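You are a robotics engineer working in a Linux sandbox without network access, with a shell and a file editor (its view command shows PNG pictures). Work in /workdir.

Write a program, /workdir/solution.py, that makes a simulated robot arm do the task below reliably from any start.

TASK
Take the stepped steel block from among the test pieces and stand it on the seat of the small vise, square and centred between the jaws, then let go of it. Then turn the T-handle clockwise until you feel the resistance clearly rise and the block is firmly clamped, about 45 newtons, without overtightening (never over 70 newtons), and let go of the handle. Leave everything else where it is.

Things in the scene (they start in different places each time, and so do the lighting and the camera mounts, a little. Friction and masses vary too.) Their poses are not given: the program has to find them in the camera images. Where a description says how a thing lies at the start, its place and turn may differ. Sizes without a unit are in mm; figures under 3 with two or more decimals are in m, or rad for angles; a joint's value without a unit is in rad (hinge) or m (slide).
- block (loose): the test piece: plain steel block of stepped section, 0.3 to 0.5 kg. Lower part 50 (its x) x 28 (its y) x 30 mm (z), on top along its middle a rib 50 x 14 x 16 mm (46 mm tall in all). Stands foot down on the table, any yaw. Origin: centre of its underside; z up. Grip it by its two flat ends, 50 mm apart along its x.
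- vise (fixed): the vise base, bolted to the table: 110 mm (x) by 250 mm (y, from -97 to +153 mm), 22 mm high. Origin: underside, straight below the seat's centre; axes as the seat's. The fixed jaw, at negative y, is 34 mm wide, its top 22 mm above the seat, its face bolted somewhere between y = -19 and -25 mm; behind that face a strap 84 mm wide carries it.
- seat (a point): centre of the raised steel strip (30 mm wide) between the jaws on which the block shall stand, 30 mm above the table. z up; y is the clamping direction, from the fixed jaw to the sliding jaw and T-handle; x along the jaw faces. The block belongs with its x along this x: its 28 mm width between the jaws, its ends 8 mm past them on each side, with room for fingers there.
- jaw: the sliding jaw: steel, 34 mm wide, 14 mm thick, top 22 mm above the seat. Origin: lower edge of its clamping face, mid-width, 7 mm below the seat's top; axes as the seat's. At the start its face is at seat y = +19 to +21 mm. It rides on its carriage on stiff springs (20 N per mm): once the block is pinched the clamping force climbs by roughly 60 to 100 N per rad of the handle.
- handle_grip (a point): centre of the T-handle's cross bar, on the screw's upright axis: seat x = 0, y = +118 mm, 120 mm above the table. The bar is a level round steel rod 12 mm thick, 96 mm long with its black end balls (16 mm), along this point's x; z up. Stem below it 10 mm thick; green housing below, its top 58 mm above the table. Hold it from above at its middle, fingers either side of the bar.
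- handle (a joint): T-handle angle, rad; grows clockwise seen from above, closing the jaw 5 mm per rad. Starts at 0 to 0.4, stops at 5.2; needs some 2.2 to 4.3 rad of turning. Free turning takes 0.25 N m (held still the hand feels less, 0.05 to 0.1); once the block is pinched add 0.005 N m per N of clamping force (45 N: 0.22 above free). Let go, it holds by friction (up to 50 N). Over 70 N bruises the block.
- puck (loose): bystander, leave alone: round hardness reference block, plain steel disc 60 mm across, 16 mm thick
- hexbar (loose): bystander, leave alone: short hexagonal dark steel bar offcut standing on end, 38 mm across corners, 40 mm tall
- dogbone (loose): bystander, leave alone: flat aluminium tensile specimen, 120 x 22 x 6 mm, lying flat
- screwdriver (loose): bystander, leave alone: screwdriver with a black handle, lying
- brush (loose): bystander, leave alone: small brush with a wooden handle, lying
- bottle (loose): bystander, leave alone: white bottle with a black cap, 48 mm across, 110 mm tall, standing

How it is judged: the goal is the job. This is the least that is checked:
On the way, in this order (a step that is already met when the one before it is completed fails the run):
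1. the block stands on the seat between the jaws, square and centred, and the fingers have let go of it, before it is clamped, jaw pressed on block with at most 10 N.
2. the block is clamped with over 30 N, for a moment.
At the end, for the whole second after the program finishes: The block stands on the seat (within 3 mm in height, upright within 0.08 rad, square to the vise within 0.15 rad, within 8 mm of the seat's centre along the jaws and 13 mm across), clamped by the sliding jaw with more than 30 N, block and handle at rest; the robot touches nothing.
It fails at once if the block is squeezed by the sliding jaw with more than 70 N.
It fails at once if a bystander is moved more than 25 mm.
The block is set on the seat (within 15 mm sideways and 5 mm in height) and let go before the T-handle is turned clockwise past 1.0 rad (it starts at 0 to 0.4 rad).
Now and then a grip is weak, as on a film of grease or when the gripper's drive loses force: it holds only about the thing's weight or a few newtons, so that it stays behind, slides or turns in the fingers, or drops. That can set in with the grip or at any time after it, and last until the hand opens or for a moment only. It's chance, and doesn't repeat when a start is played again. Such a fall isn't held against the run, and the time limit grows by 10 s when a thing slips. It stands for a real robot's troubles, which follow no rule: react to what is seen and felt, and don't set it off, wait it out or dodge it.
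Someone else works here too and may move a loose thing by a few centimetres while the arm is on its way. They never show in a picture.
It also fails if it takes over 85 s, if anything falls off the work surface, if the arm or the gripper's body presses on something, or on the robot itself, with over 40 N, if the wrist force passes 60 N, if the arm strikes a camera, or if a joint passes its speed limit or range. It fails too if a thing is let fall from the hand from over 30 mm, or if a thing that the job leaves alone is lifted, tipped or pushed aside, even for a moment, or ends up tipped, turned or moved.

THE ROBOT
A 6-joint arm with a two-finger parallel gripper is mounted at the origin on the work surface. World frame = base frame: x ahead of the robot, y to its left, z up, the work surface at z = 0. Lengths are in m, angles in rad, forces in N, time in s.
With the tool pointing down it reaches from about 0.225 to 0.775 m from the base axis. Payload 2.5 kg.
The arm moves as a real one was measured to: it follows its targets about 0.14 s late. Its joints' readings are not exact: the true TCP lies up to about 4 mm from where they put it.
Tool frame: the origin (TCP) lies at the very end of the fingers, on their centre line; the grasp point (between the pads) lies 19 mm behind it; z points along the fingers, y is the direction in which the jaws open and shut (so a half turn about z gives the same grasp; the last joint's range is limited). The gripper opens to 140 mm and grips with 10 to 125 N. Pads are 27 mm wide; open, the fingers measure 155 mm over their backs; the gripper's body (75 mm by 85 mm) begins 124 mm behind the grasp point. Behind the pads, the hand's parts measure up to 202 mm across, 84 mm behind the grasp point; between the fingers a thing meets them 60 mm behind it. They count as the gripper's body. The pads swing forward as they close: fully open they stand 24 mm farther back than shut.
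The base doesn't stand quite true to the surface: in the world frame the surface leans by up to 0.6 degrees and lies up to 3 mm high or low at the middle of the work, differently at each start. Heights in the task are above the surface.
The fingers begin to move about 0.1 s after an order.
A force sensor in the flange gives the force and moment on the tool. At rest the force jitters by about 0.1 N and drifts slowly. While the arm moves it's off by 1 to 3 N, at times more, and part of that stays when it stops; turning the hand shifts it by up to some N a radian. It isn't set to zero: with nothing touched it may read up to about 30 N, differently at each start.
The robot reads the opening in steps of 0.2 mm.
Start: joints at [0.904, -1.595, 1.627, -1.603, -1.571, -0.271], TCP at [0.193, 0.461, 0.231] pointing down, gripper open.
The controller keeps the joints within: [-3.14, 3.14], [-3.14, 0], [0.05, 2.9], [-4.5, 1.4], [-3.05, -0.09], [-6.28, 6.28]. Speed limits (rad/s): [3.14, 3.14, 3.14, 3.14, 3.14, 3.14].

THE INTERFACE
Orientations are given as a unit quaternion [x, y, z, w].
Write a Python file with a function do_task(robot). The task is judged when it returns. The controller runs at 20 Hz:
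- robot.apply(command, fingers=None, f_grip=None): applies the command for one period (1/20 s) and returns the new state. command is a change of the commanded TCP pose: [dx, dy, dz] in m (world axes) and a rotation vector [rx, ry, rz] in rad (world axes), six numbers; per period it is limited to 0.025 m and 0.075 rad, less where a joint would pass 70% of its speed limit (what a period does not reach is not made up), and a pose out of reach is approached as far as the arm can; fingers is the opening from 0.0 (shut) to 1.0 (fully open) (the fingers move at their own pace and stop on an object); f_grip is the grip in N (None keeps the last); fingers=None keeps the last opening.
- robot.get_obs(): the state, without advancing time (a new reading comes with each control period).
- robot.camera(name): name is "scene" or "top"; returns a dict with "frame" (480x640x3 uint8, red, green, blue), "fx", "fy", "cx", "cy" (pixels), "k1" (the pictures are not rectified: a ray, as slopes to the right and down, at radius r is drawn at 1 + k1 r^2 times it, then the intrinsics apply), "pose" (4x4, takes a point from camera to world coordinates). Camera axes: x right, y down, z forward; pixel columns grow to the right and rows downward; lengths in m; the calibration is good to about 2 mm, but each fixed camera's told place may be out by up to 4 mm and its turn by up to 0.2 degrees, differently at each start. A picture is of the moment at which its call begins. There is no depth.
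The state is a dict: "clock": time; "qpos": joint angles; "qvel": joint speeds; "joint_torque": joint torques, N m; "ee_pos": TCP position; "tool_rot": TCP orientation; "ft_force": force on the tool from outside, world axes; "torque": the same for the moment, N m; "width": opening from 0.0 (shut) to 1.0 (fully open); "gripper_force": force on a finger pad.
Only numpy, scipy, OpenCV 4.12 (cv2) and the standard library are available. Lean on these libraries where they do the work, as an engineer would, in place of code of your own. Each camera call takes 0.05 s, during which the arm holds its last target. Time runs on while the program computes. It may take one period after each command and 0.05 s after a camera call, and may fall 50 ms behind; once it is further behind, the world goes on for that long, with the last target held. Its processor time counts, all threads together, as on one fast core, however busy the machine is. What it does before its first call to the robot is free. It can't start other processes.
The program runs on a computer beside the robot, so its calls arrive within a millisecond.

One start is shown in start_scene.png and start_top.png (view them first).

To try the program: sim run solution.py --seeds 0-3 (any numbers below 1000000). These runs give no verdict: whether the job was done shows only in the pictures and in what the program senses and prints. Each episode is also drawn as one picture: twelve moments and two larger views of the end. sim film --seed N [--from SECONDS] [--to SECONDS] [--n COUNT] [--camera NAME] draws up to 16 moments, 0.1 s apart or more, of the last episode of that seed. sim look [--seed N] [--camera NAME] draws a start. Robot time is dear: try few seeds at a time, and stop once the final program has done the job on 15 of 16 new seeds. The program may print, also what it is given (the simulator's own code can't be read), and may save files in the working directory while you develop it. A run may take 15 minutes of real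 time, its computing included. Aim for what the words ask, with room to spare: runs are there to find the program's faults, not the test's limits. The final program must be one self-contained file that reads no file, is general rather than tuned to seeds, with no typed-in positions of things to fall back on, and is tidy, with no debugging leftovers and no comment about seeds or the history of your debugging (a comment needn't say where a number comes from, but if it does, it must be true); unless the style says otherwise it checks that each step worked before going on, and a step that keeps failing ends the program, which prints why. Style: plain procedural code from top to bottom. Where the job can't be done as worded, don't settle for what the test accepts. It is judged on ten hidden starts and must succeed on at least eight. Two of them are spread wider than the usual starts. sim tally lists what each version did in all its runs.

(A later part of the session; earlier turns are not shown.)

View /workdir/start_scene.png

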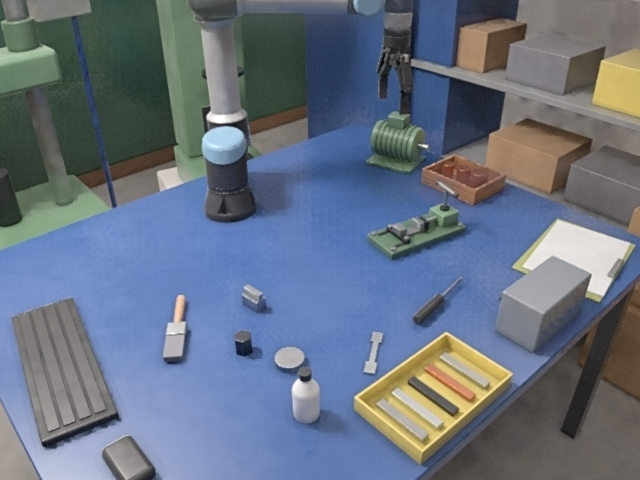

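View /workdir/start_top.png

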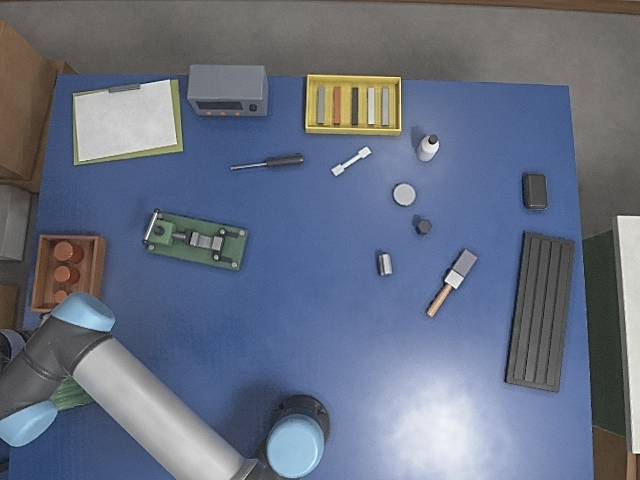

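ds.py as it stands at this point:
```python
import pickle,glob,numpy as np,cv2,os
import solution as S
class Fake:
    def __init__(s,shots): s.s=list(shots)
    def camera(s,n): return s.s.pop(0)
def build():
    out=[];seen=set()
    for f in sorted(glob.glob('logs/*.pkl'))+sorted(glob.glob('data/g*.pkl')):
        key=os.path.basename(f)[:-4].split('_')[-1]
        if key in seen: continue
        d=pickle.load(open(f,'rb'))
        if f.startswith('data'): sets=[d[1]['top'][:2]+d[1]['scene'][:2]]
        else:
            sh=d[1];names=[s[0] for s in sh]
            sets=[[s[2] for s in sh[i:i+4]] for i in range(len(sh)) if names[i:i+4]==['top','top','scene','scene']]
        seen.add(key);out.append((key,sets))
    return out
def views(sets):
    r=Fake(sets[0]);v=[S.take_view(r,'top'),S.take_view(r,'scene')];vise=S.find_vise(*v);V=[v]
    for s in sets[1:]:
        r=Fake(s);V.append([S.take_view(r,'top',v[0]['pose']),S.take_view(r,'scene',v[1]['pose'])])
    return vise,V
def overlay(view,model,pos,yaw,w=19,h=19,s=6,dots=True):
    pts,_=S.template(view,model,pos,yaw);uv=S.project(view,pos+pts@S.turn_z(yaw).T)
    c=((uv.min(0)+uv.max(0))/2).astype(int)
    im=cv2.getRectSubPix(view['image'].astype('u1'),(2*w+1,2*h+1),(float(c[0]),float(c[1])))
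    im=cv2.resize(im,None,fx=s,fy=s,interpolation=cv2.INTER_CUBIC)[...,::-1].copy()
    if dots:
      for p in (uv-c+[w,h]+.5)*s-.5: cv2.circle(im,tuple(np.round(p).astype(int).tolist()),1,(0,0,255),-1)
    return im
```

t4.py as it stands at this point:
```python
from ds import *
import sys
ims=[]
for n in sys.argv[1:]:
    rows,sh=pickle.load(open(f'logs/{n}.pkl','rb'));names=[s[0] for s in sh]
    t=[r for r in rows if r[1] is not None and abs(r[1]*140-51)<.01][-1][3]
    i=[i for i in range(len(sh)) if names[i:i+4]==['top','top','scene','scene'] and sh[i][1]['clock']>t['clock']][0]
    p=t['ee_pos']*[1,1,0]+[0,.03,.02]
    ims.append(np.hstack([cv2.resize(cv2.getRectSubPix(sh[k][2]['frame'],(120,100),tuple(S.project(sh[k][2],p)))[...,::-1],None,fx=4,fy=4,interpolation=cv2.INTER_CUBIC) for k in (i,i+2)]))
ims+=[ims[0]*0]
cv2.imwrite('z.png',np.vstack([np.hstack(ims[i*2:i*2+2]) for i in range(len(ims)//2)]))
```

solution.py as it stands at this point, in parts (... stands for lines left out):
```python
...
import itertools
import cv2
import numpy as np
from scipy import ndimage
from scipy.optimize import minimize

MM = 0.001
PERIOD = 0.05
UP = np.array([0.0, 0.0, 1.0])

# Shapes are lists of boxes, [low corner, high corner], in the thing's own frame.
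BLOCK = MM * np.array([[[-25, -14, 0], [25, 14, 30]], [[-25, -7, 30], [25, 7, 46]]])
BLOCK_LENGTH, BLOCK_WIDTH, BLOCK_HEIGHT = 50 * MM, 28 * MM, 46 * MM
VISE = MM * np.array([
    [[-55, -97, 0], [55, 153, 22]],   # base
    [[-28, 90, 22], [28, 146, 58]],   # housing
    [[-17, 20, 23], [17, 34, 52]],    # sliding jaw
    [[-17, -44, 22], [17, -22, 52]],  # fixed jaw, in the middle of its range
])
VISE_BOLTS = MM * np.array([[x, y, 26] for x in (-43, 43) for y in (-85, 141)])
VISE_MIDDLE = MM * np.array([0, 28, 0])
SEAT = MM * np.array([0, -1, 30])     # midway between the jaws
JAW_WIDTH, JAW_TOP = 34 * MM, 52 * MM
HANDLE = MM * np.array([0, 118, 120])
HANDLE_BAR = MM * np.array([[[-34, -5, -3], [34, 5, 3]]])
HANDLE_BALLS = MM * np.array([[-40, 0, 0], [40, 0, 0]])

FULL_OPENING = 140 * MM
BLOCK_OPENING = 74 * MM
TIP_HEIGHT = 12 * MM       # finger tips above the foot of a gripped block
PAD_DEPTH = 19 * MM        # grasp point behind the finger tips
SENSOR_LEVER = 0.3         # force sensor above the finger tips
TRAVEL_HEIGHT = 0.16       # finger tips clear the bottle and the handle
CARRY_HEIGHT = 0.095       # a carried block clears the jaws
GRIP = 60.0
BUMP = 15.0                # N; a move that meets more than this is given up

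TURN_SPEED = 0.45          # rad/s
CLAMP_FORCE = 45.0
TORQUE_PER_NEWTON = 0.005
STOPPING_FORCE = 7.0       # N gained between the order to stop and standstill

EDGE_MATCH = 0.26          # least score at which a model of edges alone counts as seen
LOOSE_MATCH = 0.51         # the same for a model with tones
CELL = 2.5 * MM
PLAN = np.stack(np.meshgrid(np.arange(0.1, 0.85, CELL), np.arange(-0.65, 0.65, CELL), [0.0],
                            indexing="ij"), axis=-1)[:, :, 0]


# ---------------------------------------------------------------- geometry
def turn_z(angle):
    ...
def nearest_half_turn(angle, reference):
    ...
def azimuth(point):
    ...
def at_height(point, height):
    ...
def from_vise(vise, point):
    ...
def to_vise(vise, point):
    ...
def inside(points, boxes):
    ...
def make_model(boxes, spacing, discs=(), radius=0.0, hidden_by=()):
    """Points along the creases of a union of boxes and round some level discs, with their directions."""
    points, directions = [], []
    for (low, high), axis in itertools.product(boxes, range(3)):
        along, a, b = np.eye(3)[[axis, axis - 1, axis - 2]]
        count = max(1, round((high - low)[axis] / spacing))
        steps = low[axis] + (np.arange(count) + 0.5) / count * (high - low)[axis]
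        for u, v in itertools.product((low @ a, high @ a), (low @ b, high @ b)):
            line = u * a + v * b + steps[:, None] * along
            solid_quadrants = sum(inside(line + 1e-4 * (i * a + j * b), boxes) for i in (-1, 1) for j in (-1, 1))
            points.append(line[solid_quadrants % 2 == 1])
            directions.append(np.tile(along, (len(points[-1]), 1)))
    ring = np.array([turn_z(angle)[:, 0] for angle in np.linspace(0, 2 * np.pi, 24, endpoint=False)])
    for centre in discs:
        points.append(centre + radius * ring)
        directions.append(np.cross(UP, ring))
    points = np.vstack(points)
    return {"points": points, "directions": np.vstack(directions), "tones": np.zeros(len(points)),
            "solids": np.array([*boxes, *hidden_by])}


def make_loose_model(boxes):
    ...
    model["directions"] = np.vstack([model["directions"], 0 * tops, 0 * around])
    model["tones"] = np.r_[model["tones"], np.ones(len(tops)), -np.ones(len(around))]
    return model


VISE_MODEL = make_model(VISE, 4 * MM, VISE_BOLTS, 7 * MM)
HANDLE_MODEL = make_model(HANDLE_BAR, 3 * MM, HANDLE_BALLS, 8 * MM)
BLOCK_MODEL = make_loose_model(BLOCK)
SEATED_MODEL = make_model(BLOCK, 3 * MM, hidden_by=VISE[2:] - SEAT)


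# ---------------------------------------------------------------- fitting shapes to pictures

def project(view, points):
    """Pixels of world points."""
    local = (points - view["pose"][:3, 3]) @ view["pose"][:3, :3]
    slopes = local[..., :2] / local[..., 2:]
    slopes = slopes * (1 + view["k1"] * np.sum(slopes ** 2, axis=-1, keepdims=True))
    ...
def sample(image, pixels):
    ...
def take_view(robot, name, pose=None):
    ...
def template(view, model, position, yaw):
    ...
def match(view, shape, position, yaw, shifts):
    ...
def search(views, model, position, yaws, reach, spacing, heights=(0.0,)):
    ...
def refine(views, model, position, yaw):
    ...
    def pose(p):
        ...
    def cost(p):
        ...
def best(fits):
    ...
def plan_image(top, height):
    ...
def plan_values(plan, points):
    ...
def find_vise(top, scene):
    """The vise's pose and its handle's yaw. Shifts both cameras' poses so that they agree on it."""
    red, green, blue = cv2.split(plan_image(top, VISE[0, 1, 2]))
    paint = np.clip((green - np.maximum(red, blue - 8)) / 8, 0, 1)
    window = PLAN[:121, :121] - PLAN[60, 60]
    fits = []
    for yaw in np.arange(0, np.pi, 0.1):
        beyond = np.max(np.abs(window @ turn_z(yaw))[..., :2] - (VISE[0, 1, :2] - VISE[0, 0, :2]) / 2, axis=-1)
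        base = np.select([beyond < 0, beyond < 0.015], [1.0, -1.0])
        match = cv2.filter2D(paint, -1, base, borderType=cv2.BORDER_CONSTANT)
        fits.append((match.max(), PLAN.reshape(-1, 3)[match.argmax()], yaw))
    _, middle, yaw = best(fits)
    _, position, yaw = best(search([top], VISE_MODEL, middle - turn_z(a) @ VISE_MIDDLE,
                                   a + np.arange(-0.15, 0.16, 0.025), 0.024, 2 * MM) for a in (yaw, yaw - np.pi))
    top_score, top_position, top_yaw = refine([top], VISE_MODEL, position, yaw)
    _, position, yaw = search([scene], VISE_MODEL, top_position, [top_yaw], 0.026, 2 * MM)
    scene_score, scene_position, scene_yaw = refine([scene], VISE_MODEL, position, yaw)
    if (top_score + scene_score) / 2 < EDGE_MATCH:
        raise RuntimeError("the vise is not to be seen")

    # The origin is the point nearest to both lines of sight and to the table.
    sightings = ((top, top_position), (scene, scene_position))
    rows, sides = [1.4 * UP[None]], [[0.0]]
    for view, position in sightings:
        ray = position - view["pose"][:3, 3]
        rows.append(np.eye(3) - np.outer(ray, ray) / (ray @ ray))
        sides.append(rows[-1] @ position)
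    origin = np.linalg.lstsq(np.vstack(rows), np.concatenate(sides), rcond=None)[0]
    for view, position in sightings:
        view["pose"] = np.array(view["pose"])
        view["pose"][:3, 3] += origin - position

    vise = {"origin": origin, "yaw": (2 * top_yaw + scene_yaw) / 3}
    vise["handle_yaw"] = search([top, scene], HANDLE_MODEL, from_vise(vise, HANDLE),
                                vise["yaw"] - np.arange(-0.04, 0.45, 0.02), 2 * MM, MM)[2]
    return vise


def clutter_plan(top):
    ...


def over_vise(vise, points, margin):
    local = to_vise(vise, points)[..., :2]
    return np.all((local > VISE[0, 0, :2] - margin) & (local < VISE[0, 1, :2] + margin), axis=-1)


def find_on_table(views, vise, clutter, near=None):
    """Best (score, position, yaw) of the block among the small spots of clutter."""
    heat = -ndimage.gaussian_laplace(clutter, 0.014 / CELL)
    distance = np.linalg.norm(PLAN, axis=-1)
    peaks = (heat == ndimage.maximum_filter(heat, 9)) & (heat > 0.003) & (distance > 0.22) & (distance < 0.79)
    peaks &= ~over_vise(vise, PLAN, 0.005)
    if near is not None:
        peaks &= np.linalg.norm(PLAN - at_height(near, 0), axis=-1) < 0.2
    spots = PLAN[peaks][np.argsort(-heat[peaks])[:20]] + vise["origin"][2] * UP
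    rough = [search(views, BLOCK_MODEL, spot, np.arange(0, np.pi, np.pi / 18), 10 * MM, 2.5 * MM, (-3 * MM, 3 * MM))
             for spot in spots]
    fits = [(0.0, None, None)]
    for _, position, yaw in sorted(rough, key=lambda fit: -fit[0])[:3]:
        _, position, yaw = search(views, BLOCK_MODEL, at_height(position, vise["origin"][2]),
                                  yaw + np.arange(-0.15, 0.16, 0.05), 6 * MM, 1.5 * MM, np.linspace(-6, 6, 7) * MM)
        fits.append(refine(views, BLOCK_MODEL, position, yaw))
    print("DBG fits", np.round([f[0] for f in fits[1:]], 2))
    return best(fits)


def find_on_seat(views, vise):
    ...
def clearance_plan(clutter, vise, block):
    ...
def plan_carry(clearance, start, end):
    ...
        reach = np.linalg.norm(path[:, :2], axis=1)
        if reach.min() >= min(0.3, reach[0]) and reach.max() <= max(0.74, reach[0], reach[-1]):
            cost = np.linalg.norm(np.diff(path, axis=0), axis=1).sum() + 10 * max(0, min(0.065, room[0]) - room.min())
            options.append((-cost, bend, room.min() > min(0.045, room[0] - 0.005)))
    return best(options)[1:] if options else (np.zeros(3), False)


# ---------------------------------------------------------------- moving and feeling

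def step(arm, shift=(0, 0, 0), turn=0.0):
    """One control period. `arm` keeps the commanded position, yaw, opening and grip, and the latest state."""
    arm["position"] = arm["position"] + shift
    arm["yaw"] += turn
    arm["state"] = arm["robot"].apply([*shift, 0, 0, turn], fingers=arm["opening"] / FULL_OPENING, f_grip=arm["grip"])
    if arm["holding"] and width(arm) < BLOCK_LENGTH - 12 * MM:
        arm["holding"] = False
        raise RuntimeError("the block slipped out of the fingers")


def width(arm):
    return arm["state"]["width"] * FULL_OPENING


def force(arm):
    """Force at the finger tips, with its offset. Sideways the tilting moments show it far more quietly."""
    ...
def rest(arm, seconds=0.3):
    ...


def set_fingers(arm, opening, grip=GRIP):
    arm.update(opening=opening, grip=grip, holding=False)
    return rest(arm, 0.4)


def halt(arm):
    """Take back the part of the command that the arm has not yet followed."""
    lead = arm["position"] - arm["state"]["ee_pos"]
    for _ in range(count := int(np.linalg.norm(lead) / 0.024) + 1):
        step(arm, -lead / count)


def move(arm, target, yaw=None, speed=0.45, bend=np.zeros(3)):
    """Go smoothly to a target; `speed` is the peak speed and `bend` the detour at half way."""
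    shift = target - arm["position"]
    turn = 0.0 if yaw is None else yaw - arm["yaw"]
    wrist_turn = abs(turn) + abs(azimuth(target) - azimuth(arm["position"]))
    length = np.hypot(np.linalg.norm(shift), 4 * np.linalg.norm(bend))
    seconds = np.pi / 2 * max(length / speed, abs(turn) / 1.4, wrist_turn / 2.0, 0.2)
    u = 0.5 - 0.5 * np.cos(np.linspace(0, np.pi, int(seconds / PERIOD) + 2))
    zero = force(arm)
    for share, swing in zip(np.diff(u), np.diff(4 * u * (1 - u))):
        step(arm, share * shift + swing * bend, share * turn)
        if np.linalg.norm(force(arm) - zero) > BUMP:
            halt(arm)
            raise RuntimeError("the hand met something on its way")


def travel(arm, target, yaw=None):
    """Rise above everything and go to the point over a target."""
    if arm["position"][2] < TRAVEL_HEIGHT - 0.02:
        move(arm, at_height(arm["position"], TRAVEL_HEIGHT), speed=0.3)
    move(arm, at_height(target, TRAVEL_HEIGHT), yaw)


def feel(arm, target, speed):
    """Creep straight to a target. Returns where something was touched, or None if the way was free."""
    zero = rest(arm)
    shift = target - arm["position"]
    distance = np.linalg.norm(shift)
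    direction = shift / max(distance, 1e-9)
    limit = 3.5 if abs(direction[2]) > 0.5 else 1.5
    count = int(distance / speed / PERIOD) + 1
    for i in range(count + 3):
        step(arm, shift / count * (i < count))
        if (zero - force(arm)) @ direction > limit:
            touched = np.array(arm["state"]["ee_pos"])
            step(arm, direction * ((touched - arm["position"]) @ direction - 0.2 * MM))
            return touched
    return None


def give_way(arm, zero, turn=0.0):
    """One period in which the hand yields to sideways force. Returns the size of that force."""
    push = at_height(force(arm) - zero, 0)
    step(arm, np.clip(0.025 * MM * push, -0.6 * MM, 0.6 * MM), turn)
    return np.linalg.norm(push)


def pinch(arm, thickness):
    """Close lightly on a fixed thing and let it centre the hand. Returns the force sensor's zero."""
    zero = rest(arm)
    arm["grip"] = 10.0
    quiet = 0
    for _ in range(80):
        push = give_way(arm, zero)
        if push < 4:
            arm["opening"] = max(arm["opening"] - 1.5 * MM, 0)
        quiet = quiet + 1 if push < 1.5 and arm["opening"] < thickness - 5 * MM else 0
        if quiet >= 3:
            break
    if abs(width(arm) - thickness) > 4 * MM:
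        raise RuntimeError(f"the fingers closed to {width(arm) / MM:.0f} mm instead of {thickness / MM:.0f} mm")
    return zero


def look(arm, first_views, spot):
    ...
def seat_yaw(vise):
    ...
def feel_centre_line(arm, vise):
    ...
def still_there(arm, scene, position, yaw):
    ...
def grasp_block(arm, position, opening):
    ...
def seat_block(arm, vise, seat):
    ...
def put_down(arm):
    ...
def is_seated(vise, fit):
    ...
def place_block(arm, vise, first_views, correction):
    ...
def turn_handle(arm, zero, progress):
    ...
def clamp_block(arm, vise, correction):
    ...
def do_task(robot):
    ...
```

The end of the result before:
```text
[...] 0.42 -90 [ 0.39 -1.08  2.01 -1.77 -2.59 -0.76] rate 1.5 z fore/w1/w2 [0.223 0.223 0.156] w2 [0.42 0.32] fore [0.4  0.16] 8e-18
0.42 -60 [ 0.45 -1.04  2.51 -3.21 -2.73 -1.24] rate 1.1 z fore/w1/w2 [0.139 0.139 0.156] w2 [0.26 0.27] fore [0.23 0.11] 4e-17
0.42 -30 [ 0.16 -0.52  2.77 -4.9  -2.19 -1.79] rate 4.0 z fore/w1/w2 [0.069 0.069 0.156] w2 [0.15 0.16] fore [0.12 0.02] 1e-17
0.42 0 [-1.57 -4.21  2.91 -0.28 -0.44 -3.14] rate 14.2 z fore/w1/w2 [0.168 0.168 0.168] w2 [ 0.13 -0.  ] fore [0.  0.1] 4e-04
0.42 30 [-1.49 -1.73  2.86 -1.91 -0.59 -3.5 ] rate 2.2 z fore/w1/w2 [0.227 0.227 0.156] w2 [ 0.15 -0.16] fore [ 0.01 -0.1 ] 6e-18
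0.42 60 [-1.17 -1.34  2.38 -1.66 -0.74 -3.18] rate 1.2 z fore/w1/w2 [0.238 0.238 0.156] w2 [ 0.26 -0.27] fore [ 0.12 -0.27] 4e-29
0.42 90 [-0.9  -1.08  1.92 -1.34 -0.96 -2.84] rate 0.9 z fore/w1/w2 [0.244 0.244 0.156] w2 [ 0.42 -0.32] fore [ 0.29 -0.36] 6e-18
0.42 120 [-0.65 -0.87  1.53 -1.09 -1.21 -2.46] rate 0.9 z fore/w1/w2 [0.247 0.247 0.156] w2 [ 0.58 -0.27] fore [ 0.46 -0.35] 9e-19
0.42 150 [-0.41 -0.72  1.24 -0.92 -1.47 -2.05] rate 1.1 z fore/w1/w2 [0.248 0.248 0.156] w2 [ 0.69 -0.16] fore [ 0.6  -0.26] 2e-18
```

```bash
cd /workdir; python3 - <<'E'
s=open('solution.py').read()
def rep(a,b):
    global s
    assert s.count(a)==1,a
    s=s.replace(a,b)
def between(a,b,new):
    global s
    i=s.index(a);j=s.index(b,i) if b else len(s);s=s[:i]+new+s[j:]
rep("""BLOCK_LENGTH, BLOCK_WIDTH, BLOCK_HEIGHT = 50 * MM, 28 * MM, 46 * MM
""","""# A fallen block: its origin is under its centre of mass, it is gripped along x and its rib points along y.
BLOCK_ON_SIDE = MM * np.array([[[-25, -20, 0], [25, 10, 28]], [[-25, 10, 7], [25, 26, 21]]])
BLOCK_ON_END = MM * np.array([[[-14, -20, 0], [14, 10, 50]], [[-7, 10, 0], [7, 26, 50]]])
""")
rep("JAW_WIDTH, JAW_TOP = 34 * MM, 52 * MM","BASE_TOP, JAW_TOP, JAW_WIDTH = 22 * MM, 52 * MM, 34 * MM")
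rep("plan_image(top, VISE[0, 1, 2])","plan_image(top, BASE_TOP)")
rep("HANDLE_BALLS =","BAR_THICKNESS = 12 * MM\nHANDLE_BALLS =")
between("BLOCK_OPENING = ","EDGE_MATCH",'''SPARE_OPENING = 24 * MM    # open fingers stand this much wider than the thing between them
TIP_HEIGHT = 11 * MM       # finger tips above the underside of a gripped block
PAD_DEPTH = 19 * MM        # grasp point behind the finger tips
SENSOR_LEVER = 0.3         # tilting moment per sideways force at the finger tips
TRAVEL_HEIGHT = 0.16       # the finger tips clear the bottle and the handle
LOW_CARRY = 0.08           # a carried block's underside clears the jaws,
HIGH_CARRY = 0.135         # or everything
STAND_UP_LEAN = 1.17       # rad; leaves a fallen block well past its tipping point
GRIP = 60.0
BUMP = 15.0                # N; a move that meets more than this is given up

TURN_SPEED = 0.5           # rad/s
CLAMP_FORCE = 45.0
FREE_TORQUE = 0.25
TORQUE_PER_NEWTON = 0.005
STOPPING_FORCE = 8.0       # N gained between reading the torque and standing still

''')
rep("""LOOSE_MATCH = 0.51         # the same for a model with tones""","""TABLE_MATCH = 0.51         # the same for the block on the table, with its tones
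VISE_MATCH = 0.36          # and for the block fallen on the vise""")
rep("""BLOCK_MODEL = make_loose_model(BLOCK)
SEATED_MODEL = make_model(BLOCK, 3 * MM, hidden_by=VISE[2:] - SEAT)
""","""SEATED_MODEL = make_model(BLOCK, 3 * MM, hidden_by=VISE[2:] - SEAT)
STANDING_MODEL = make_loose_model(BLOCK)
FALLEN_MODELS = (make_loose_model(BLOCK_ON_SIDE), make_loose_model(BLOCK_ON_END))
""")
between("def find_on_table","# ---------------------------------------------------------------- moving",'''def find_spots(plan, allowed, count):
    """The centres of the most block-sized blobs in a plan."""
    heat = -ndimage.gaussian_laplace(plan, 0.014 / CELL)
    peaks = (heat == ndimage.maximum_filter(heat, 9)) & (heat > 0.003) & allowed
    return PLAN[peaks][np.argsort(-heat[peaks])[:count]]


def fit_block(views, models, spots, height):
    """Best (score, position, yaw, model) of the block resting at a height near one of the spots."""
    rough = []
    for model, spot in itertools.product(models, spots):
        yaws = np.arange(0, np.pi if model is STANDING_MODEL else 2 * np.pi, np.pi / 18)
        rough.append((*search(views, model, at_height(spot, height), yaws, 15 * MM, 2.5 * MM, (-3 * MM, 3 * MM)), model))
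    fits = [(0.0, None, None, None)]
    for _, position, yaw, model in sorted(rough, key=lambda fit: -fit[0])[:3]:
        _, position, yaw = search(views, model, at_height(position, height), yaw + np.arange(-0.15, 0.16, 0.05),
                                  6 * MM, 1.5 * MM, np.linspace(-6, 6, 7) * MM)
        score, position, yaw = refine(views, model, position, yaw)
        fits.append((score, at_height(position, height), yaw, model))
    print("DBG fits", round(height, 3), [(round(float(f[0]), 2), len(f[3]["points"])) for f in fits[1:]])
    return best(fits)


def find_on_table(views, vise, near=None):
    """The block standing anywhere in reach or, if it was last had `near` some place, resting any way up there."""
    reach = np.linalg.norm(PLAN, axis=-1)
    allowed = (reach > 0.22) & (reach < 0.79) & ~over_vise(vise, PLAN, 0.0)
    models, count = [STANDING_MODEL], 16
    if near is not None:
        allowed &= np.linalg.norm(PLAN - at_height(near, 0), axis=-1) < 0.2
        models, count = [STANDING_MODEL, *FALLEN_MODELS], 5
    return fit_block(views, models, find_spots(clutter_plan(views[0]), allowed, count), vise["origin"][2])


def new_features(view, first):
    """A view without the features that the first one had already."""
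    now, before = view["features"], first["features"]
    shared = np.sum(now[..., :2] * before[..., :2], axis=-1) / (np.sum(now[..., :2] ** 2, axis=-1) + 1e-6)
    edges = now[..., :2] * np.clip(1 - shared, 0, 1)[..., None]
    return {**view, "features": np.dstack([edges, np.maximum(now[..., 2] - before[..., 2], 0)])}


def find_on_vise(views, first_views, vise):
    """The block fallen on the vise's base or across its jaws."""
    views = [new_features(view, first) for view, first in zip(views, first_views)]
    pale = sample(views[0]["features"][..., 2], 2 * project(views[0], PLAN + 0.06 * UP))
    spots = find_spots(pale, over_vise(vise, PLAN, 0.01), 1)
    return best(fit_block(views, [STANDING_MODEL, *FALLEN_MODELS], spots, vise["origin"][2] + height)
                for height in (BASE_TOP, JAW_TOP))


def find_on_seat(views, vise):
    _, position, yaw = search(views, SEATED_MODEL, from_vise(vise, SEAT), vise["yaw"] + np.arange(-0.3, 0.31, 0.05),
                              15 * MM, 1.5 * MM)
    return (*refine(views, SEATED_MODEL, position, yaw), SEATED_MODEL)


def find_again(views, first_views, vise, near):
    """The block wherever it has come to rest, as (score, position, yaw, model)."""
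    fit = find_on_table(views, vise, near)
    if fit[0] > TABLE_MATCH:
        return fit
    seated, fallen = find_on_seat(views, vise), find_on_vise(views, first_views, vise)
    print("DBG seat", seated[0])
    margin, fit = best([(seated[0] / EDGE_MATCH, seated), (fallen[0] / VISE_MATCH, fallen)])
    if margin < 1:
        raise RuntimeError("the block is not to be seen any more")
    return fit


def is_seated(views, vise):
    score, position, yaw, _ = find_on_seat(views, vise)
    x, y, _ = to_vise(vise, position) - SEAT
    skew = nearest_half_turn(yaw - vise["yaw"], 0)
    print("DBG seated", np.round([score, x / MM, y / MM, skew], 2))
    return score > EDGE_MATCH and abs(x) < 4 * MM and abs(y) < 6 * MM and abs(skew) < 0.1


# ---------------------------------------------------------------- planning round the bystanders

def clearance_plan(top, vise, block):
    """Distance to the nearest bystander or to the T-handle."""
    others = (clutter_plan(top) > 0) & ~over_vise(vise, PLAN, 0.015)
    others &= np.linalg.norm(PLAN - at_height(block, 0), axis=-1) > 0.038
    others |= np.linalg.norm(PLAN - at_height(from_vise(vise, HANDLE), 0), axis=-1) < 0.05
    return ndimage.distance_transform_edt(~others) * CELL


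def plan_carry(clearance, start, end):
    """The bend of a curve that passes over no bystander, and the height at which to carry the block along it."""
    u = np.linspace(0, 1, 40)[:, None]
    options = [(-np.inf, np.zeros(3), HIGH_CARRY)]
    for dx, dy in itertools.product(np.linspace(-0.15, 0.15, 13), repeat=2):
        bend = np.array([dx, dy, 0])
        path = start + u * (end - start) + 4 * u * (1 - u) * bend
        room = plan_values(clearance, path)
        reach = np.linalg.norm(path[:, :2], axis=1)
        if reach.min() >= min(0.28, reach[0]) and reach.max() <= max(0.74, reach[0], reach[-1]):
            length = np.linalg.norm(np.diff(path, axis=0), axis=1).sum()
            squeeze = max(0, min(0.065, room[0]) - room.min())
            height = LOW_CARRY if room.min() > min(0.045, room[0] - 0.005) else HIGH_CARRY
            options.append((-length - 10 * squeeze, bend, height))
    return best(options)[1:]


def plan_stand_up(clearance, vise, start):
    """A free place, and a heading for the fingers there that leaves the leaning hand over bare table."""
    clearance = np.minimum(clearance, ndimage.distance_transform_edt(~over_vise(vise, PLAN, 0.0)) * CELL)
    options = []
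    # Fingers that point outwards would fold the arm up, so they point inwards or sideways.
    for reach, side, swing in itertools.product((0.3, 0.34, 0.38, 0.42), np.linspace(-0.7, 0.6, 14),
                                                np.radians(np.arange(75, 271, 15))):
        place = turn_z(side) @ [reach, 0, vise["origin"][2]]
        under_hand = place - np.outer(np.linspace(0, 0.35, 15), turn_z(side + swing)[:, 0])
        room = min(plan_values(clearance, under_hand).min(), 0.12)
        options.append((room - 0.05 * np.linalg.norm(place - start), room, place, side + swing))
    _, room, place, heading = best(options)
    print("DBG stand", room, place, heading)
    if room < 0.07:
        raise RuntimeError("there is no room to stand the block up")
    return place, heading


''')
between("def step(","def width(",'''def step(arm, shift=(0, 0, 0), turn=0.0, tilt=(0, 0, 0)):
    """One control period. `arm` keeps what has been commanded so far and the latest state."""
    arm["position"] = arm["position"] + shift
    arm["yaw"] += turn
    arm["lean"] = arm["lean"] + tilt
    arm["state"] = arm["robot"].apply(np.r_[shift, tilt + turn * UP], fingers=arm["opening"] / FULL_OPENING,
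                                      f_grip=arm["grip"])
    held = arm["held"]
    if held:
        held["slid"] |= abs(arm["state"]["gripper_force"] / held["pad_force"] - 1) > 0.08
        if width(arm) < held["width"] - 10 * MM:
            arm["held"] = None
            raise RuntimeError("the block slipped out of the fingers")


''')
between("def rest(","def halt(",'''def rest(arm, seconds):
    for _ in range(round(seconds / PERIOD)):
        step(arm)


def tare(arm):
    """Come to rest, touching nothing, and take the force sensor's zero."""
    rest(arm, 0.2)
    reading = force(arm)
    step(arm)
    arm["zero"] = (reading + force(arm)) / 2


def set_fingers(arm, opening, grip=GRIP):
    arm.update(opening=opening, grip=grip, held=None)
    rest(arm, 0.3)


''')
between("def halt(","def feel(",'''def halt(arm):
    """Take back the part of the command that the arm has not yet followed."""
    lead = arm["position"] - arm["state"]["ee_pos"]
    count = int(np.linalg.norm(lead) / 0.024) + 1
    for _ in range(count):
        step(arm, -lead / count)


def move(arm, target, speed, yaw=None, lean=None, bend=np.zeros(3)):
    """Go smoothly to a target, with `speed` at most and a detour of `bend` at half way.

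    `lean` is a rotation vector from the upright hand. The yaw may change only while the hand is upright.
    """
    shift = target - arm["position"]
    turn = 0.0 if yaw is None else yaw - arm["yaw"]
    tilt = np.zeros(3) if lean is None else lean - arm["lean"]
    wrist_turn = abs(turn) + abs(azimuth(target) - azimuth(arm["position"]))
    length = np.hypot(np.linalg.norm(shift), 4 * np.linalg.norm(bend))
    seconds = np.pi / 2 * max(length / speed, abs(turn) / 1.4, wrist_turn / 2.0, np.linalg.norm(tilt) / 1.2, 0.2)
    u = 0.5 - 0.5 * np.cos(np.linspace(0, np.pi, int(seconds / PERIOD) + 2))
    for share, swing in zip(np.diff(u), np.diff(4 * u * (1 - u))):
        step(arm, share * shift + swing * bend, share * turn, share * tilt)
        if np.linalg.norm(push(arm)) > BUMP and push(arm) @ shift < 0:
            halt(arm)
            raise RuntimeError("the hand met something on its way")
    arm["zero"] = force(arm)


def travel(arm, target, yaw=None):
    """Rise above everything, bring the hand upright and go to the point over a target."""
    if arm["position"][2] < TRAVEL_HEIGHT - 0.02:
        move(arm, at_height(arm["position"], TRAVEL_HEIGHT), 0.35)
    if np.linalg.norm(arm["lean"]) > 1e-6:
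        move(arm, arm["position"], 0.35, lean=np.zeros(3))
    move(arm, at_height(target, TRAVEL_HEIGHT), 0.45, yaw)


def grip_yaw(arm, axis):
    """The yaw nearest to the present one, and well inside the wrist's range, that shuts the fingers along an axis."""
    return nearest_half_turn(axis + np.pi / 2, np.clip(arm["yaw"], 0, np.pi))


''')
rep('''def rest(arm, seconds):''','''def push(arm):
    return force(arm) - arm["zero"]


def rest(arm, seconds):''')
rep('''    zero = rest(arm)
    shift = target''','''    tare(arm)
    shift = target''')
rep("if (zero - force(arm)) @ direction > limit","if -push(arm) @ direction > limit")
between("def give_way(",None,'''def give_way(arm, turn=0.0):
    """One period in which the hand yields to sideways force. Returns the size of that force."""
    sideways = at_height(push(arm), 0)
    step(arm, np.clip(0.025 * MM * sideways, -0.6 * MM, 0.6 * MM), turn)
    return np.linalg.norm(sideways)


def pinch(arm, thickness):
    """Close lightly on a fixed thing and let it centre the hand."""
    tare(arm)
    arm["grip"] = 10.0
    quiet = 0
    for _ in range(80):
        sideways = give_way(arm)
        if sideways < 4:
            arm["opening"] = max(arm["opening"] - 1.5 * MM, 0)
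        quiet = quiet + 1 if sideways < 1.5 and arm["opening"] < thickness - 5 * MM else 0
        if quiet >= 3:
            break
    if abs(width(arm) - thickness) > 6 * MM:
        raise RuntimeError(f"the fingers closed to {width(arm) / MM:.0f} mm instead of {thickness / MM:.0f} mm")


def look(arm, first_views, spot):
    """Swing the arm aside so that both cameras see a spot, and take new views."""
    travel(arm, turn_z(min(azimuth(spot) + 0.9, 1.15)) @ [0.42, 0, 0])
    rest(arm, 0.15)
    return [take_view(arm["robot"], name, view["pose"]) for name, view in zip(("top", "scene"), first_views)]


# ---------------------------------------------------------------- placing the block

def feel_centre_line(arm, vise):
    """Pinch the sliding jaw's sides. Returns what to add to a seen position to bring the hand there."""
    target = from_vise(vise, MM * np.array([0, 24, 38]))
    for spare in (SPARE_OPENING, 2 * SPARE_OPENING):
        try:
            arm["opening"] = JAW_WIDTH + spare
            travel(arm, target, grip_yaw(arm, vise["yaw"]))
            move(arm, target + 0.02 * UP, 0.25)
            if feel(arm, target, 0.02) is not None:
                raise RuntimeError("a finger landed on the vise")
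            pinch(arm, JAW_WIDTH)
        except RuntimeError as trouble:
            print(trouble)
            set_fingers(arm, JAW_WIDTH + spare)
        else:
            error = to_vise(vise, arm["state"]["ee_pos"])[0]
            set_fingers(arm, JAW_WIDTH + spare)
            return error * turn_z(vise["yaw"])[:, 0]
    raise RuntimeError("the sliding jaw cannot be felt")


def still_there(arm, scene, fit):
    """Whether the scene camera shows the block where it did in an earlier view."""
    _, position, yaw, model = fit
    before = refine([scene], model, *search([scene], model, position, [yaw], 9 * MM, 1.5 * MM)[1:])
    after = refine([take_view(arm["robot"], "scene", scene["pose"])], model, *before[1:])
    print("DBG still", np.round([before[0], after[0], np.linalg.norm(after[1] - before[1]) / MM, after[2] - before[2]], 2))
    return after[0] > 0.7 * before[0] and np.linalg.norm(after[1] - before[1]) < 3 * MM


def grip_block(arm, position, model):
    """From above the block, with the fingers open: go down, grip it and check the grip."""
    thickness, _, height = model["solids"][0, 1] * [2, 1, 0] + model["solids"][:2, 1, 2].max() * UP
    opening = arm["opening"]
    move(arm, position + (height + 4 * MM) * UP, 0.2)
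    landed = feel(arm, position + TIP_HEIGHT * UP, 0.025)
    if landed is not None:
        move(arm, arm["position"] + 2 * MM * UP, 0.1)
        if landed[2] > position[2] + height - 14 * MM:
            raise RuntimeError("a finger landed on the block or on something beside it")
    for _ in range(3):
        set_fingers(arm, 0.0, 20.0)
        set_fingers(arm, 0.0)
        pad_force = arm["state"]["gripper_force"]
        if abs(width(arm) - thickness) < 5 * MM and pad_force > 0.7 * GRIP:
            arm["held"] = {"width": width(arm), "pad_force": pad_force, "slid": False,
                           "tips": arm["position"][2] - position[2]}
            return
        set_fingers(arm, opening)
    raise RuntimeError("the fingers got no firm grip on the block")


def carry_block(arm, clearance, target, yaw):
    """Lift the block and take it to the point LOW_CARRY over the table at a target."""
    bend, height = plan_carry(clearance, arm["position"], target)
    low = target[2] + arm["held"]["tips"] + LOW_CARRY
    level = max(low + height - LOW_CARRY, arm["position"][2] + 0.03)
    print("DBG carry", bend.round(3), height, arm["state"]["clock"])
    move(arm, at_height(arm["position"], level), 0.18)
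    if arm["held"]["slid"]:
        raise RuntimeError("the block is sliding in the fingers")
    move(arm, at_height(target, level), 0.3, yaw, bend=bend)
    if level > low + MM:
        move(arm, at_height(target, low), 0.18)


def put_down(arm):
    """Lower a held block until it rests on something, and open the hand."""
    opening = arm["held"]["width"] + SPARE_OPENING if arm["held"] else max(arm["opening"], 0.06)
    try:
        if arm["held"]:
            feel(arm, at_height(arm["position"], 4 * MM), 0.018)
    except RuntimeError as trouble:
        print(trouble)
    set_fingers(arm, opening)


def stand_block_up(arm, vise, clearance, rib_heading):
    """Take a fallen block to a free place, lean the hand until the rib is nearly up and set it down."""
    place, heading = plan_stand_up(clearance, vise, arm["position"])
    yaw = arm["yaw"] + (heading - rib_heading + np.pi) % (2 * np.pi) - np.pi
    carry_block(arm, clearance, place, yaw - 2 * np.pi * np.sign(yaw) * (abs(yaw) > 3.6))
    move(arm, place + 0.075 * UP, 0.2, lean=STAND_UP_LEAN * np.cross(turn_z(heading)[:, 0], UP))
    move(arm, place + 0.036 * UP, 0.12)
    put_down(arm)
    rest(arm, 0.3)


def seat_block(arm, vise, seat):
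    """From above the jaws: find the gap, feel both jaws and stand the block midway between them."""
    across = turn_z(vise["yaw"])[:, 1]
    standing = seat + arm["held"]["tips"] * UP
    for offset in MM * np.array([0, -8, 8, -16, 16]):
        # A block that has slid in the fingers meets the seat early, and then a jaw's face on the way sideways.
        if offset and feel(arm, at_height(standing + offset * across, arm["position"][2]), 0.015) is not None:
            break
        landed = feel(arm, standing + offset * across + 8 * MM * UP, 0.018)
        if landed is None:
            break
        print("DBG landed", offset, to_vise(vise, landed) / MM)
        move(arm, arm["position"] + 4 * MM * UP, 0.1)
        if landed[2] < standing[2] + 14 * MM:
            break
    else:
        raise RuntimeError("the block does not go in between the jaws")
    jaws = [feel(arm, arm["position"] + side * 0.024 * across, 0.012) for side in (-1, 1)]
    if any(jaw is None for jaw in jaws):
        raise RuntimeError("the block did not meet both jaws")
    move(arm, arm["position"] + across * ((np.mean(jaws, axis=0) - arm["position"]) @ across), 0.1)
    landed = feel(arm, at_height(arm["position"], standing[2] - 9 * MM), 0.01)
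    if landed is None:
        raise RuntimeError("the block did not meet the seat")
    print("DBG jaws", (to_vise(vise, np.array(jaws))[:, 1] / MM).round(1), "seat", (to_vise(vise, landed) / MM).round(1), arm["held"]["slid"], arm["state"]["clock"])
    set_fingers(arm, width(arm) + SPARE_OPENING)


def place_block(arm, vise, first_views, correction):
    """Bring the block onto the seat, going on from what the cameras show after each setback."""
    views, fit = first_views, find_on_table(first_views, vise)
    if fit[0] < TABLE_MATCH:
        raise RuntimeError("the block is not to be seen")
    clearance = clearance_plan(views[0], vise, fit[1])
    seat = from_vise(vise, SEAT) + correction
    seen_twice = False
    for _ in range(6):
        _, position, yaw, model = fit
        print("DBG block", np.round([fit[0], *position, yaw], 3), len(model["points"]), arm["state"]["clock"])
        half = model["solids"][0, 1, 0]
        finger_backs = position + np.outer([-1, 1], (half + 0.02) * turn_z(yaw)[:, 0])
        cramped = plan_values(clearance, finger_backs).min() < 10 * MM
        placed = False
        try:
            arm["opening"] = 2 * half + SPARE_OPENING - 6 * MM * cramped
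            travel(arm, position + correction, grip_yaw(arm, yaw))
            move(arm, position + correction + 0.1 * UP, 0.3)
            if not (seen_twice or still_there(arm, views[1], fit)):
                raise RuntimeError("the block has been moved")
            grip_block(arm, position + correction, model)
            if model is STANDING_MODEL or model is SEATED_MODEL:
                carry_block(arm, clearance, seat - SEAT[2] * UP, grip_yaw(arm, vise["yaw"]))
                seat_block(arm, vise, seat)
                placed = True
            else:
                print("the block has fallen over: standing it up")
                stand_block_up(arm, vise, clearance, yaw + np.pi / 2)
        except RuntimeError as trouble:
            print(f"{trouble}: looking again", arm["state"]["clock"])
            put_down(arm)
        last_had = arm["position"]
        views = look(arm, first_views, last_had)
        if placed and is_seated(views, vise):
            return
        fit = find_again(views, first_views, vise, last_had)
        seen_twice = np.linalg.norm(fit[1] - position) < 3 * MM
    raise RuntimeError("the block could not be stood on the seat")


# ---------------------------------------------------------------- clamping

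def turn_handle(arm, start_yaw, free_torques):
    """Turn steadily until the last joint's torque has risen by what the clamping force adds.

    Returns that force, or None if the handle comes to the end of its travel first. The wrist's
    force sensor is of no use here: its zero wanders as much as the whole rise while the hand turns.
    """
    held_width = width(arm)
    torques = []
    for count in itertools.count():
        give_way(arm, -TURN_SPEED * PERIOD)
        turned = start_yaw - arm["yaw"]
        if width(arm) > held_width + 2 * MM or arm["state"]["gripper_force"] < 0.5 * GRIP:
            raise RuntimeError("the grip on the handle gave way")
        if turned > 4.7:
            return None
        torques.append(arm["state"]["joint_torque"][5])
        if count * PERIOD < 0.45:  # the torque of speeding up has not yet died away
            continue
        if turned < 1.3:
            free_torques.append(torques[-1])
        clamp = (np.median(torques[-3:]) - np.median(free_torques)) / TORQUE_PER_NEWTON + STOPPING_FORCE
        if clamp >= CLAMP_FORCE:
            return clamp


def clamp_block(arm, vise, correction):
    """Grip the T-handle, tighten it and let go. Returns the clamping force as felt."""
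    target = from_vise(vise, HANDLE) + correction - PAD_DEPTH * UP
    opening = BAR_THICKNESS + SPARE_OPENING + 6 * MM
    arm["opening"] = opening
    # Of the two ways to hold the bar, take one that leaves the last joint room for the whole turn.
    start_yaw = nearest_half_turn(vise["handle_yaw"], np.clip(arm["yaw"], azimuth(target) + 0.3, np.pi))
    travel(arm, target, start_yaw)
    move(arm, target + 0.03 * UP, 0.2)
    if feel(arm, target, 0.025) is not None:
        raise RuntimeError("a finger landed on the handle")
    free_torques = [FREE_TORQUE] * 5
    for _ in range(4):
        try:
            pinch(arm, BAR_THICKNESS)
            arm.update(opening=0.0, grip=GRIP)
            for _ in range(5):
                give_way(arm)
            # After a slip, ease off first, so that the speed is steady again before the force is reached.
            for _ in range(12 if start_yaw - arm["yaw"] > 1.3 else 0):
                give_way(arm, TURN_SPEED * PERIOD)
            clamp = turn_handle(arm, start_yaw, free_torques)
            break
        except RuntimeError as trouble:
            print(f"{trouble}: gripping again")
            arm["opening"] = opening
            move(arm, arm["position"], 0.1, min(arm["yaw"] + 0.1, start_yaw))
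    else:
        raise RuntimeError("the handle cannot be held")
    for _ in range(8):
        give_way(arm)
    turned = start_yaw - arm["yaw"]
    print("DBG turned", round(turned, 2), "held force", round((arm["state"]["joint_torque"][5] - np.median(free_torques)) / .005), (to_vise(vise, arm["position"]) - HANDLE) / MM)
    set_fingers(arm, opening)
    move(arm, arm["position"] + 0.07 * UP, 0.2)
    if clamp is None:
        raise RuntimeError("the handle's resistance never rose")
    if turned < 1.8:
        raise RuntimeError("the handle's resistance rose too early for a block that stands square")
    return clamp


def do_task(robot):
    state = robot.get_obs()
    arm = {"robot": robot, "state": state, "position": np.array(state["ee_pos"]),
           "yaw": state["qpos"][0] - state["qpos"][5], "lean": np.zeros(3),
           "opening": FULL_OPENING, "grip": GRIP, "held": None}
    arm["zero"] = force(arm)
    try:
        views = [take_view(robot, "top"), take_view(robot, "scene")]
        vise = find_vise(*views)
        correction = feel_centre_line(arm, vise)
        place_block(arm, vise, views, correction)
        clamp = clamp_block(arm, vise, correction)
        print(f"done: the block is clamped with about {clamp:.0f} N")
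    except RuntimeError as trouble:
        print(f"stopped: {trouble}")
''')
rep('''    thickness, _, height = model["solids"][0, 1] * [2, 1, 0] + model["solids"][:2, 1, 2].max() * UP
''','''    thickness, _, height = model["size"]
''')
rep('''            "solids": np.array([*boxes, *hidden_by])}''','''            "solids": np.array([*boxes, *hidden_by]), "size": np.ptp(boxes, axis=(0, 1))}''')
rep('''half = model["solids"][0, 1, 0]''','''thickness = model["size"][0]''')
rep("(half + 0.02)","(thickness / 2 + 0.02)");rep("2 * half +","thickness +")
open('solution.py','w').write(s)
E
cat > t5.py <<'E'
from ds import *
import sys,time
ims=[]
for n in '2875 6784 3782 4683 10506 5920 16125 1868'.split():
    rows,sh=pickle.load(open(f'logs/{n}.pkl','rb'));names=[s[0] for s in sh]
    t=[r for r in rows if r[1] is not None and abs(r[1]*140-51)<.01][-1][3]
    I=[i for i in range(len(sh)) if names[i:i+4]==['top','top','scene','scene'] and (i==0 or sh[i][1]['clock']>t['clock'])]
    vise,V=views([[s[2] for s in sh[i:i+4]] for i in I]);print(n);t0=time.process_time()
    for v in V[1:]:
        f=S.find_again(v,V[0],vise,t['ee_pos']);print(round(time.process_time()-t0,1))
        ims.append(np.hstack([overlay(x,f[3],*f[1:3]) for x in v]))
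    print('vise',S.find_on_vise(V[1],V[0],vise)[0])
    b=S.find_on_table(V[0],vise);S.plan_stand_up(S.clearance_plan(V[0][0],vise,b[1]),vise,f[1])
ims+=[ims[0]*0]*4
cv2.imwrite('z.png',np.vstack([np.hstack(ims[i*4:i*4+4]) for i in range(len(ims)//4)]))
E
OMP_NUM_THREADS=1 python3 t5.py
```

View /workdir/z.png

```text
2875
DBG fits 0.0 [(0.78, 320), (0.45, 320), (0.36, 320)]
2.1
DBG fits 0.022 []
DBG fits 0.052 []
vise 0.0
DBG fits 0.0 [(0.7, 320), (0.39, 320), (0.35, 320)]
DBG stand 0.12 [0.34       0.         0.00042326] 4.71238898038469
6784
DBG fits 0.0 [(0.7, 320), (0.47, 320), (0.31, 320)]
2.2
DBG fits 0.022 []
DBG fits 0.052 []
vise 0.0
DBG fits 0.0 [(0.83, 320), (0.44, 320), (0.39, 320)]
DBG stand 0.12 [0.33830142 0.03394336 0.00037987] 4.812388980384689
3782
DBG fits 0.001 [(0.77, 320), (0.77, 320), (0.42, 320)]
4.6
DBG fits 0.023 []
DBG fits 0.053 []
vise 0.0
DBG fits 0.001 [(0.7, 320), (0.42, 320), (0.38, 320)]
DBG stand 0.12 [ 0.37810158 -0.0379367   0.00076544] 4.61238898038469
4683
DBG fits 0.0 [(0.28, 320), (0.25, 320), (0.24, 320)]
DBG fits 0.022 [(0.51, 320), (0.31, 320), (0.22, 320)]
DBG fits 0.052 [(0.33, 320), (0.23, 320), (0.2, 320)]
DBG seat 0.1648156445441276
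5.7
DBG fits 0.022 [(0.51, 320), (0.31, 320), (0.22, 320)]
DBG fits 0.052 [(0.33, 320), (0.23, 320), (0.2, 320)]
vise 0.5073690433872453
DBG fits 0.0 [(0.84, 320), (0.41, 320), (0.39, 320)]
DBG stand 0.12 [0.3724253  0.07549435 0.00048425] 4.91238898038469
10506
DBG fits -0.001 [(0.77, 320), (0.41, 320), (0.3, 320)]
3.1
DBG fits 0.021 []
DBG fits 0.051 []
vise 0.0
DBG fits -0.001 [(0.72, 320), (0.46, 320), (0.33, 320)]
DBG stand 0.12 [ 0.29401997  0.0596008  -0.0008677 ] 4.388790204786391
5920
DBG fits -0.002 [(0.25, 320), (0.24, 320), (0.26, 320)]
DBG fits 0.02 [(0.28, 320), (0.22, 320), (0.18, 320)]
DBG fits 0.05 [(0.22, 320), (0.23, 320), (0.12, 320)]
DBG seat 0.3252140590380822
5.1
DBG fits -0.002 [(0.23, 320), (0.27, 320), (0.2, 320)]
DBG fits 0.02 [(0.47, 320), (0.28, 320), (0.24, 320)]
DBG fits 0.05 [(0.3, 320), (0.3, 320), (0.11, 320)]
DBG seat 0.4128884911283417
9.8
DBG fits 0.02 [(0.28, 320), (0.22, 320), (0.18, 320)]
DBG fits 0.05 [(0.22, 320), (0.23, 320), (0.12, 320)]
vise 0.2769615830282895
DBG fits -0.002 [(0.75, 320), (0.44, 320), (0.38, 320)]
DBG stand 0.12 [ 0.29401997 -0.0596008  -0.0016371 ] 1.1089969389957473
16125
DBG fits 0.001 [(0.36, 320), (0.35, 320), (0.28, 320)]
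DBG fits 0.023 [(0.42, 320), (0.27, 320), (0.18, 320)]
DBG fits 0.053 [(0.27, 320), (0.24, 320), (0.18, 320)]
DBG seat 0.40793739790910566
7.8
DBG fits 0.023 [(0.42, 320), (0.27, 320), (0.18, 320)]
DBG fits 0.053 [(0.27, 320), (0.24, 320), (0.18, 320)]
vise 0.41689531601557145
DBG fits 0.001 [(0.71, 320), (0.35, 320), (0.37, 320)]
DBG stand 0.12 [0.33322264 0.06754757 0.00138777] 4.388790204786391
1868
DBG fits -0.001 [(0.75, 320), (0.75, 320), (0.4, 320)]
3.4
DBG fits 0.021 []
DBG fits 0.051 []
vise 0.0
DBG fits -0.001 [(0.68, 320), (0.42, 320), (0.34, 320)]
DBG stand 0.11945963586125069 [ 0.33348137  0.1821817  -0.00121092] 1.8089969389957472
```

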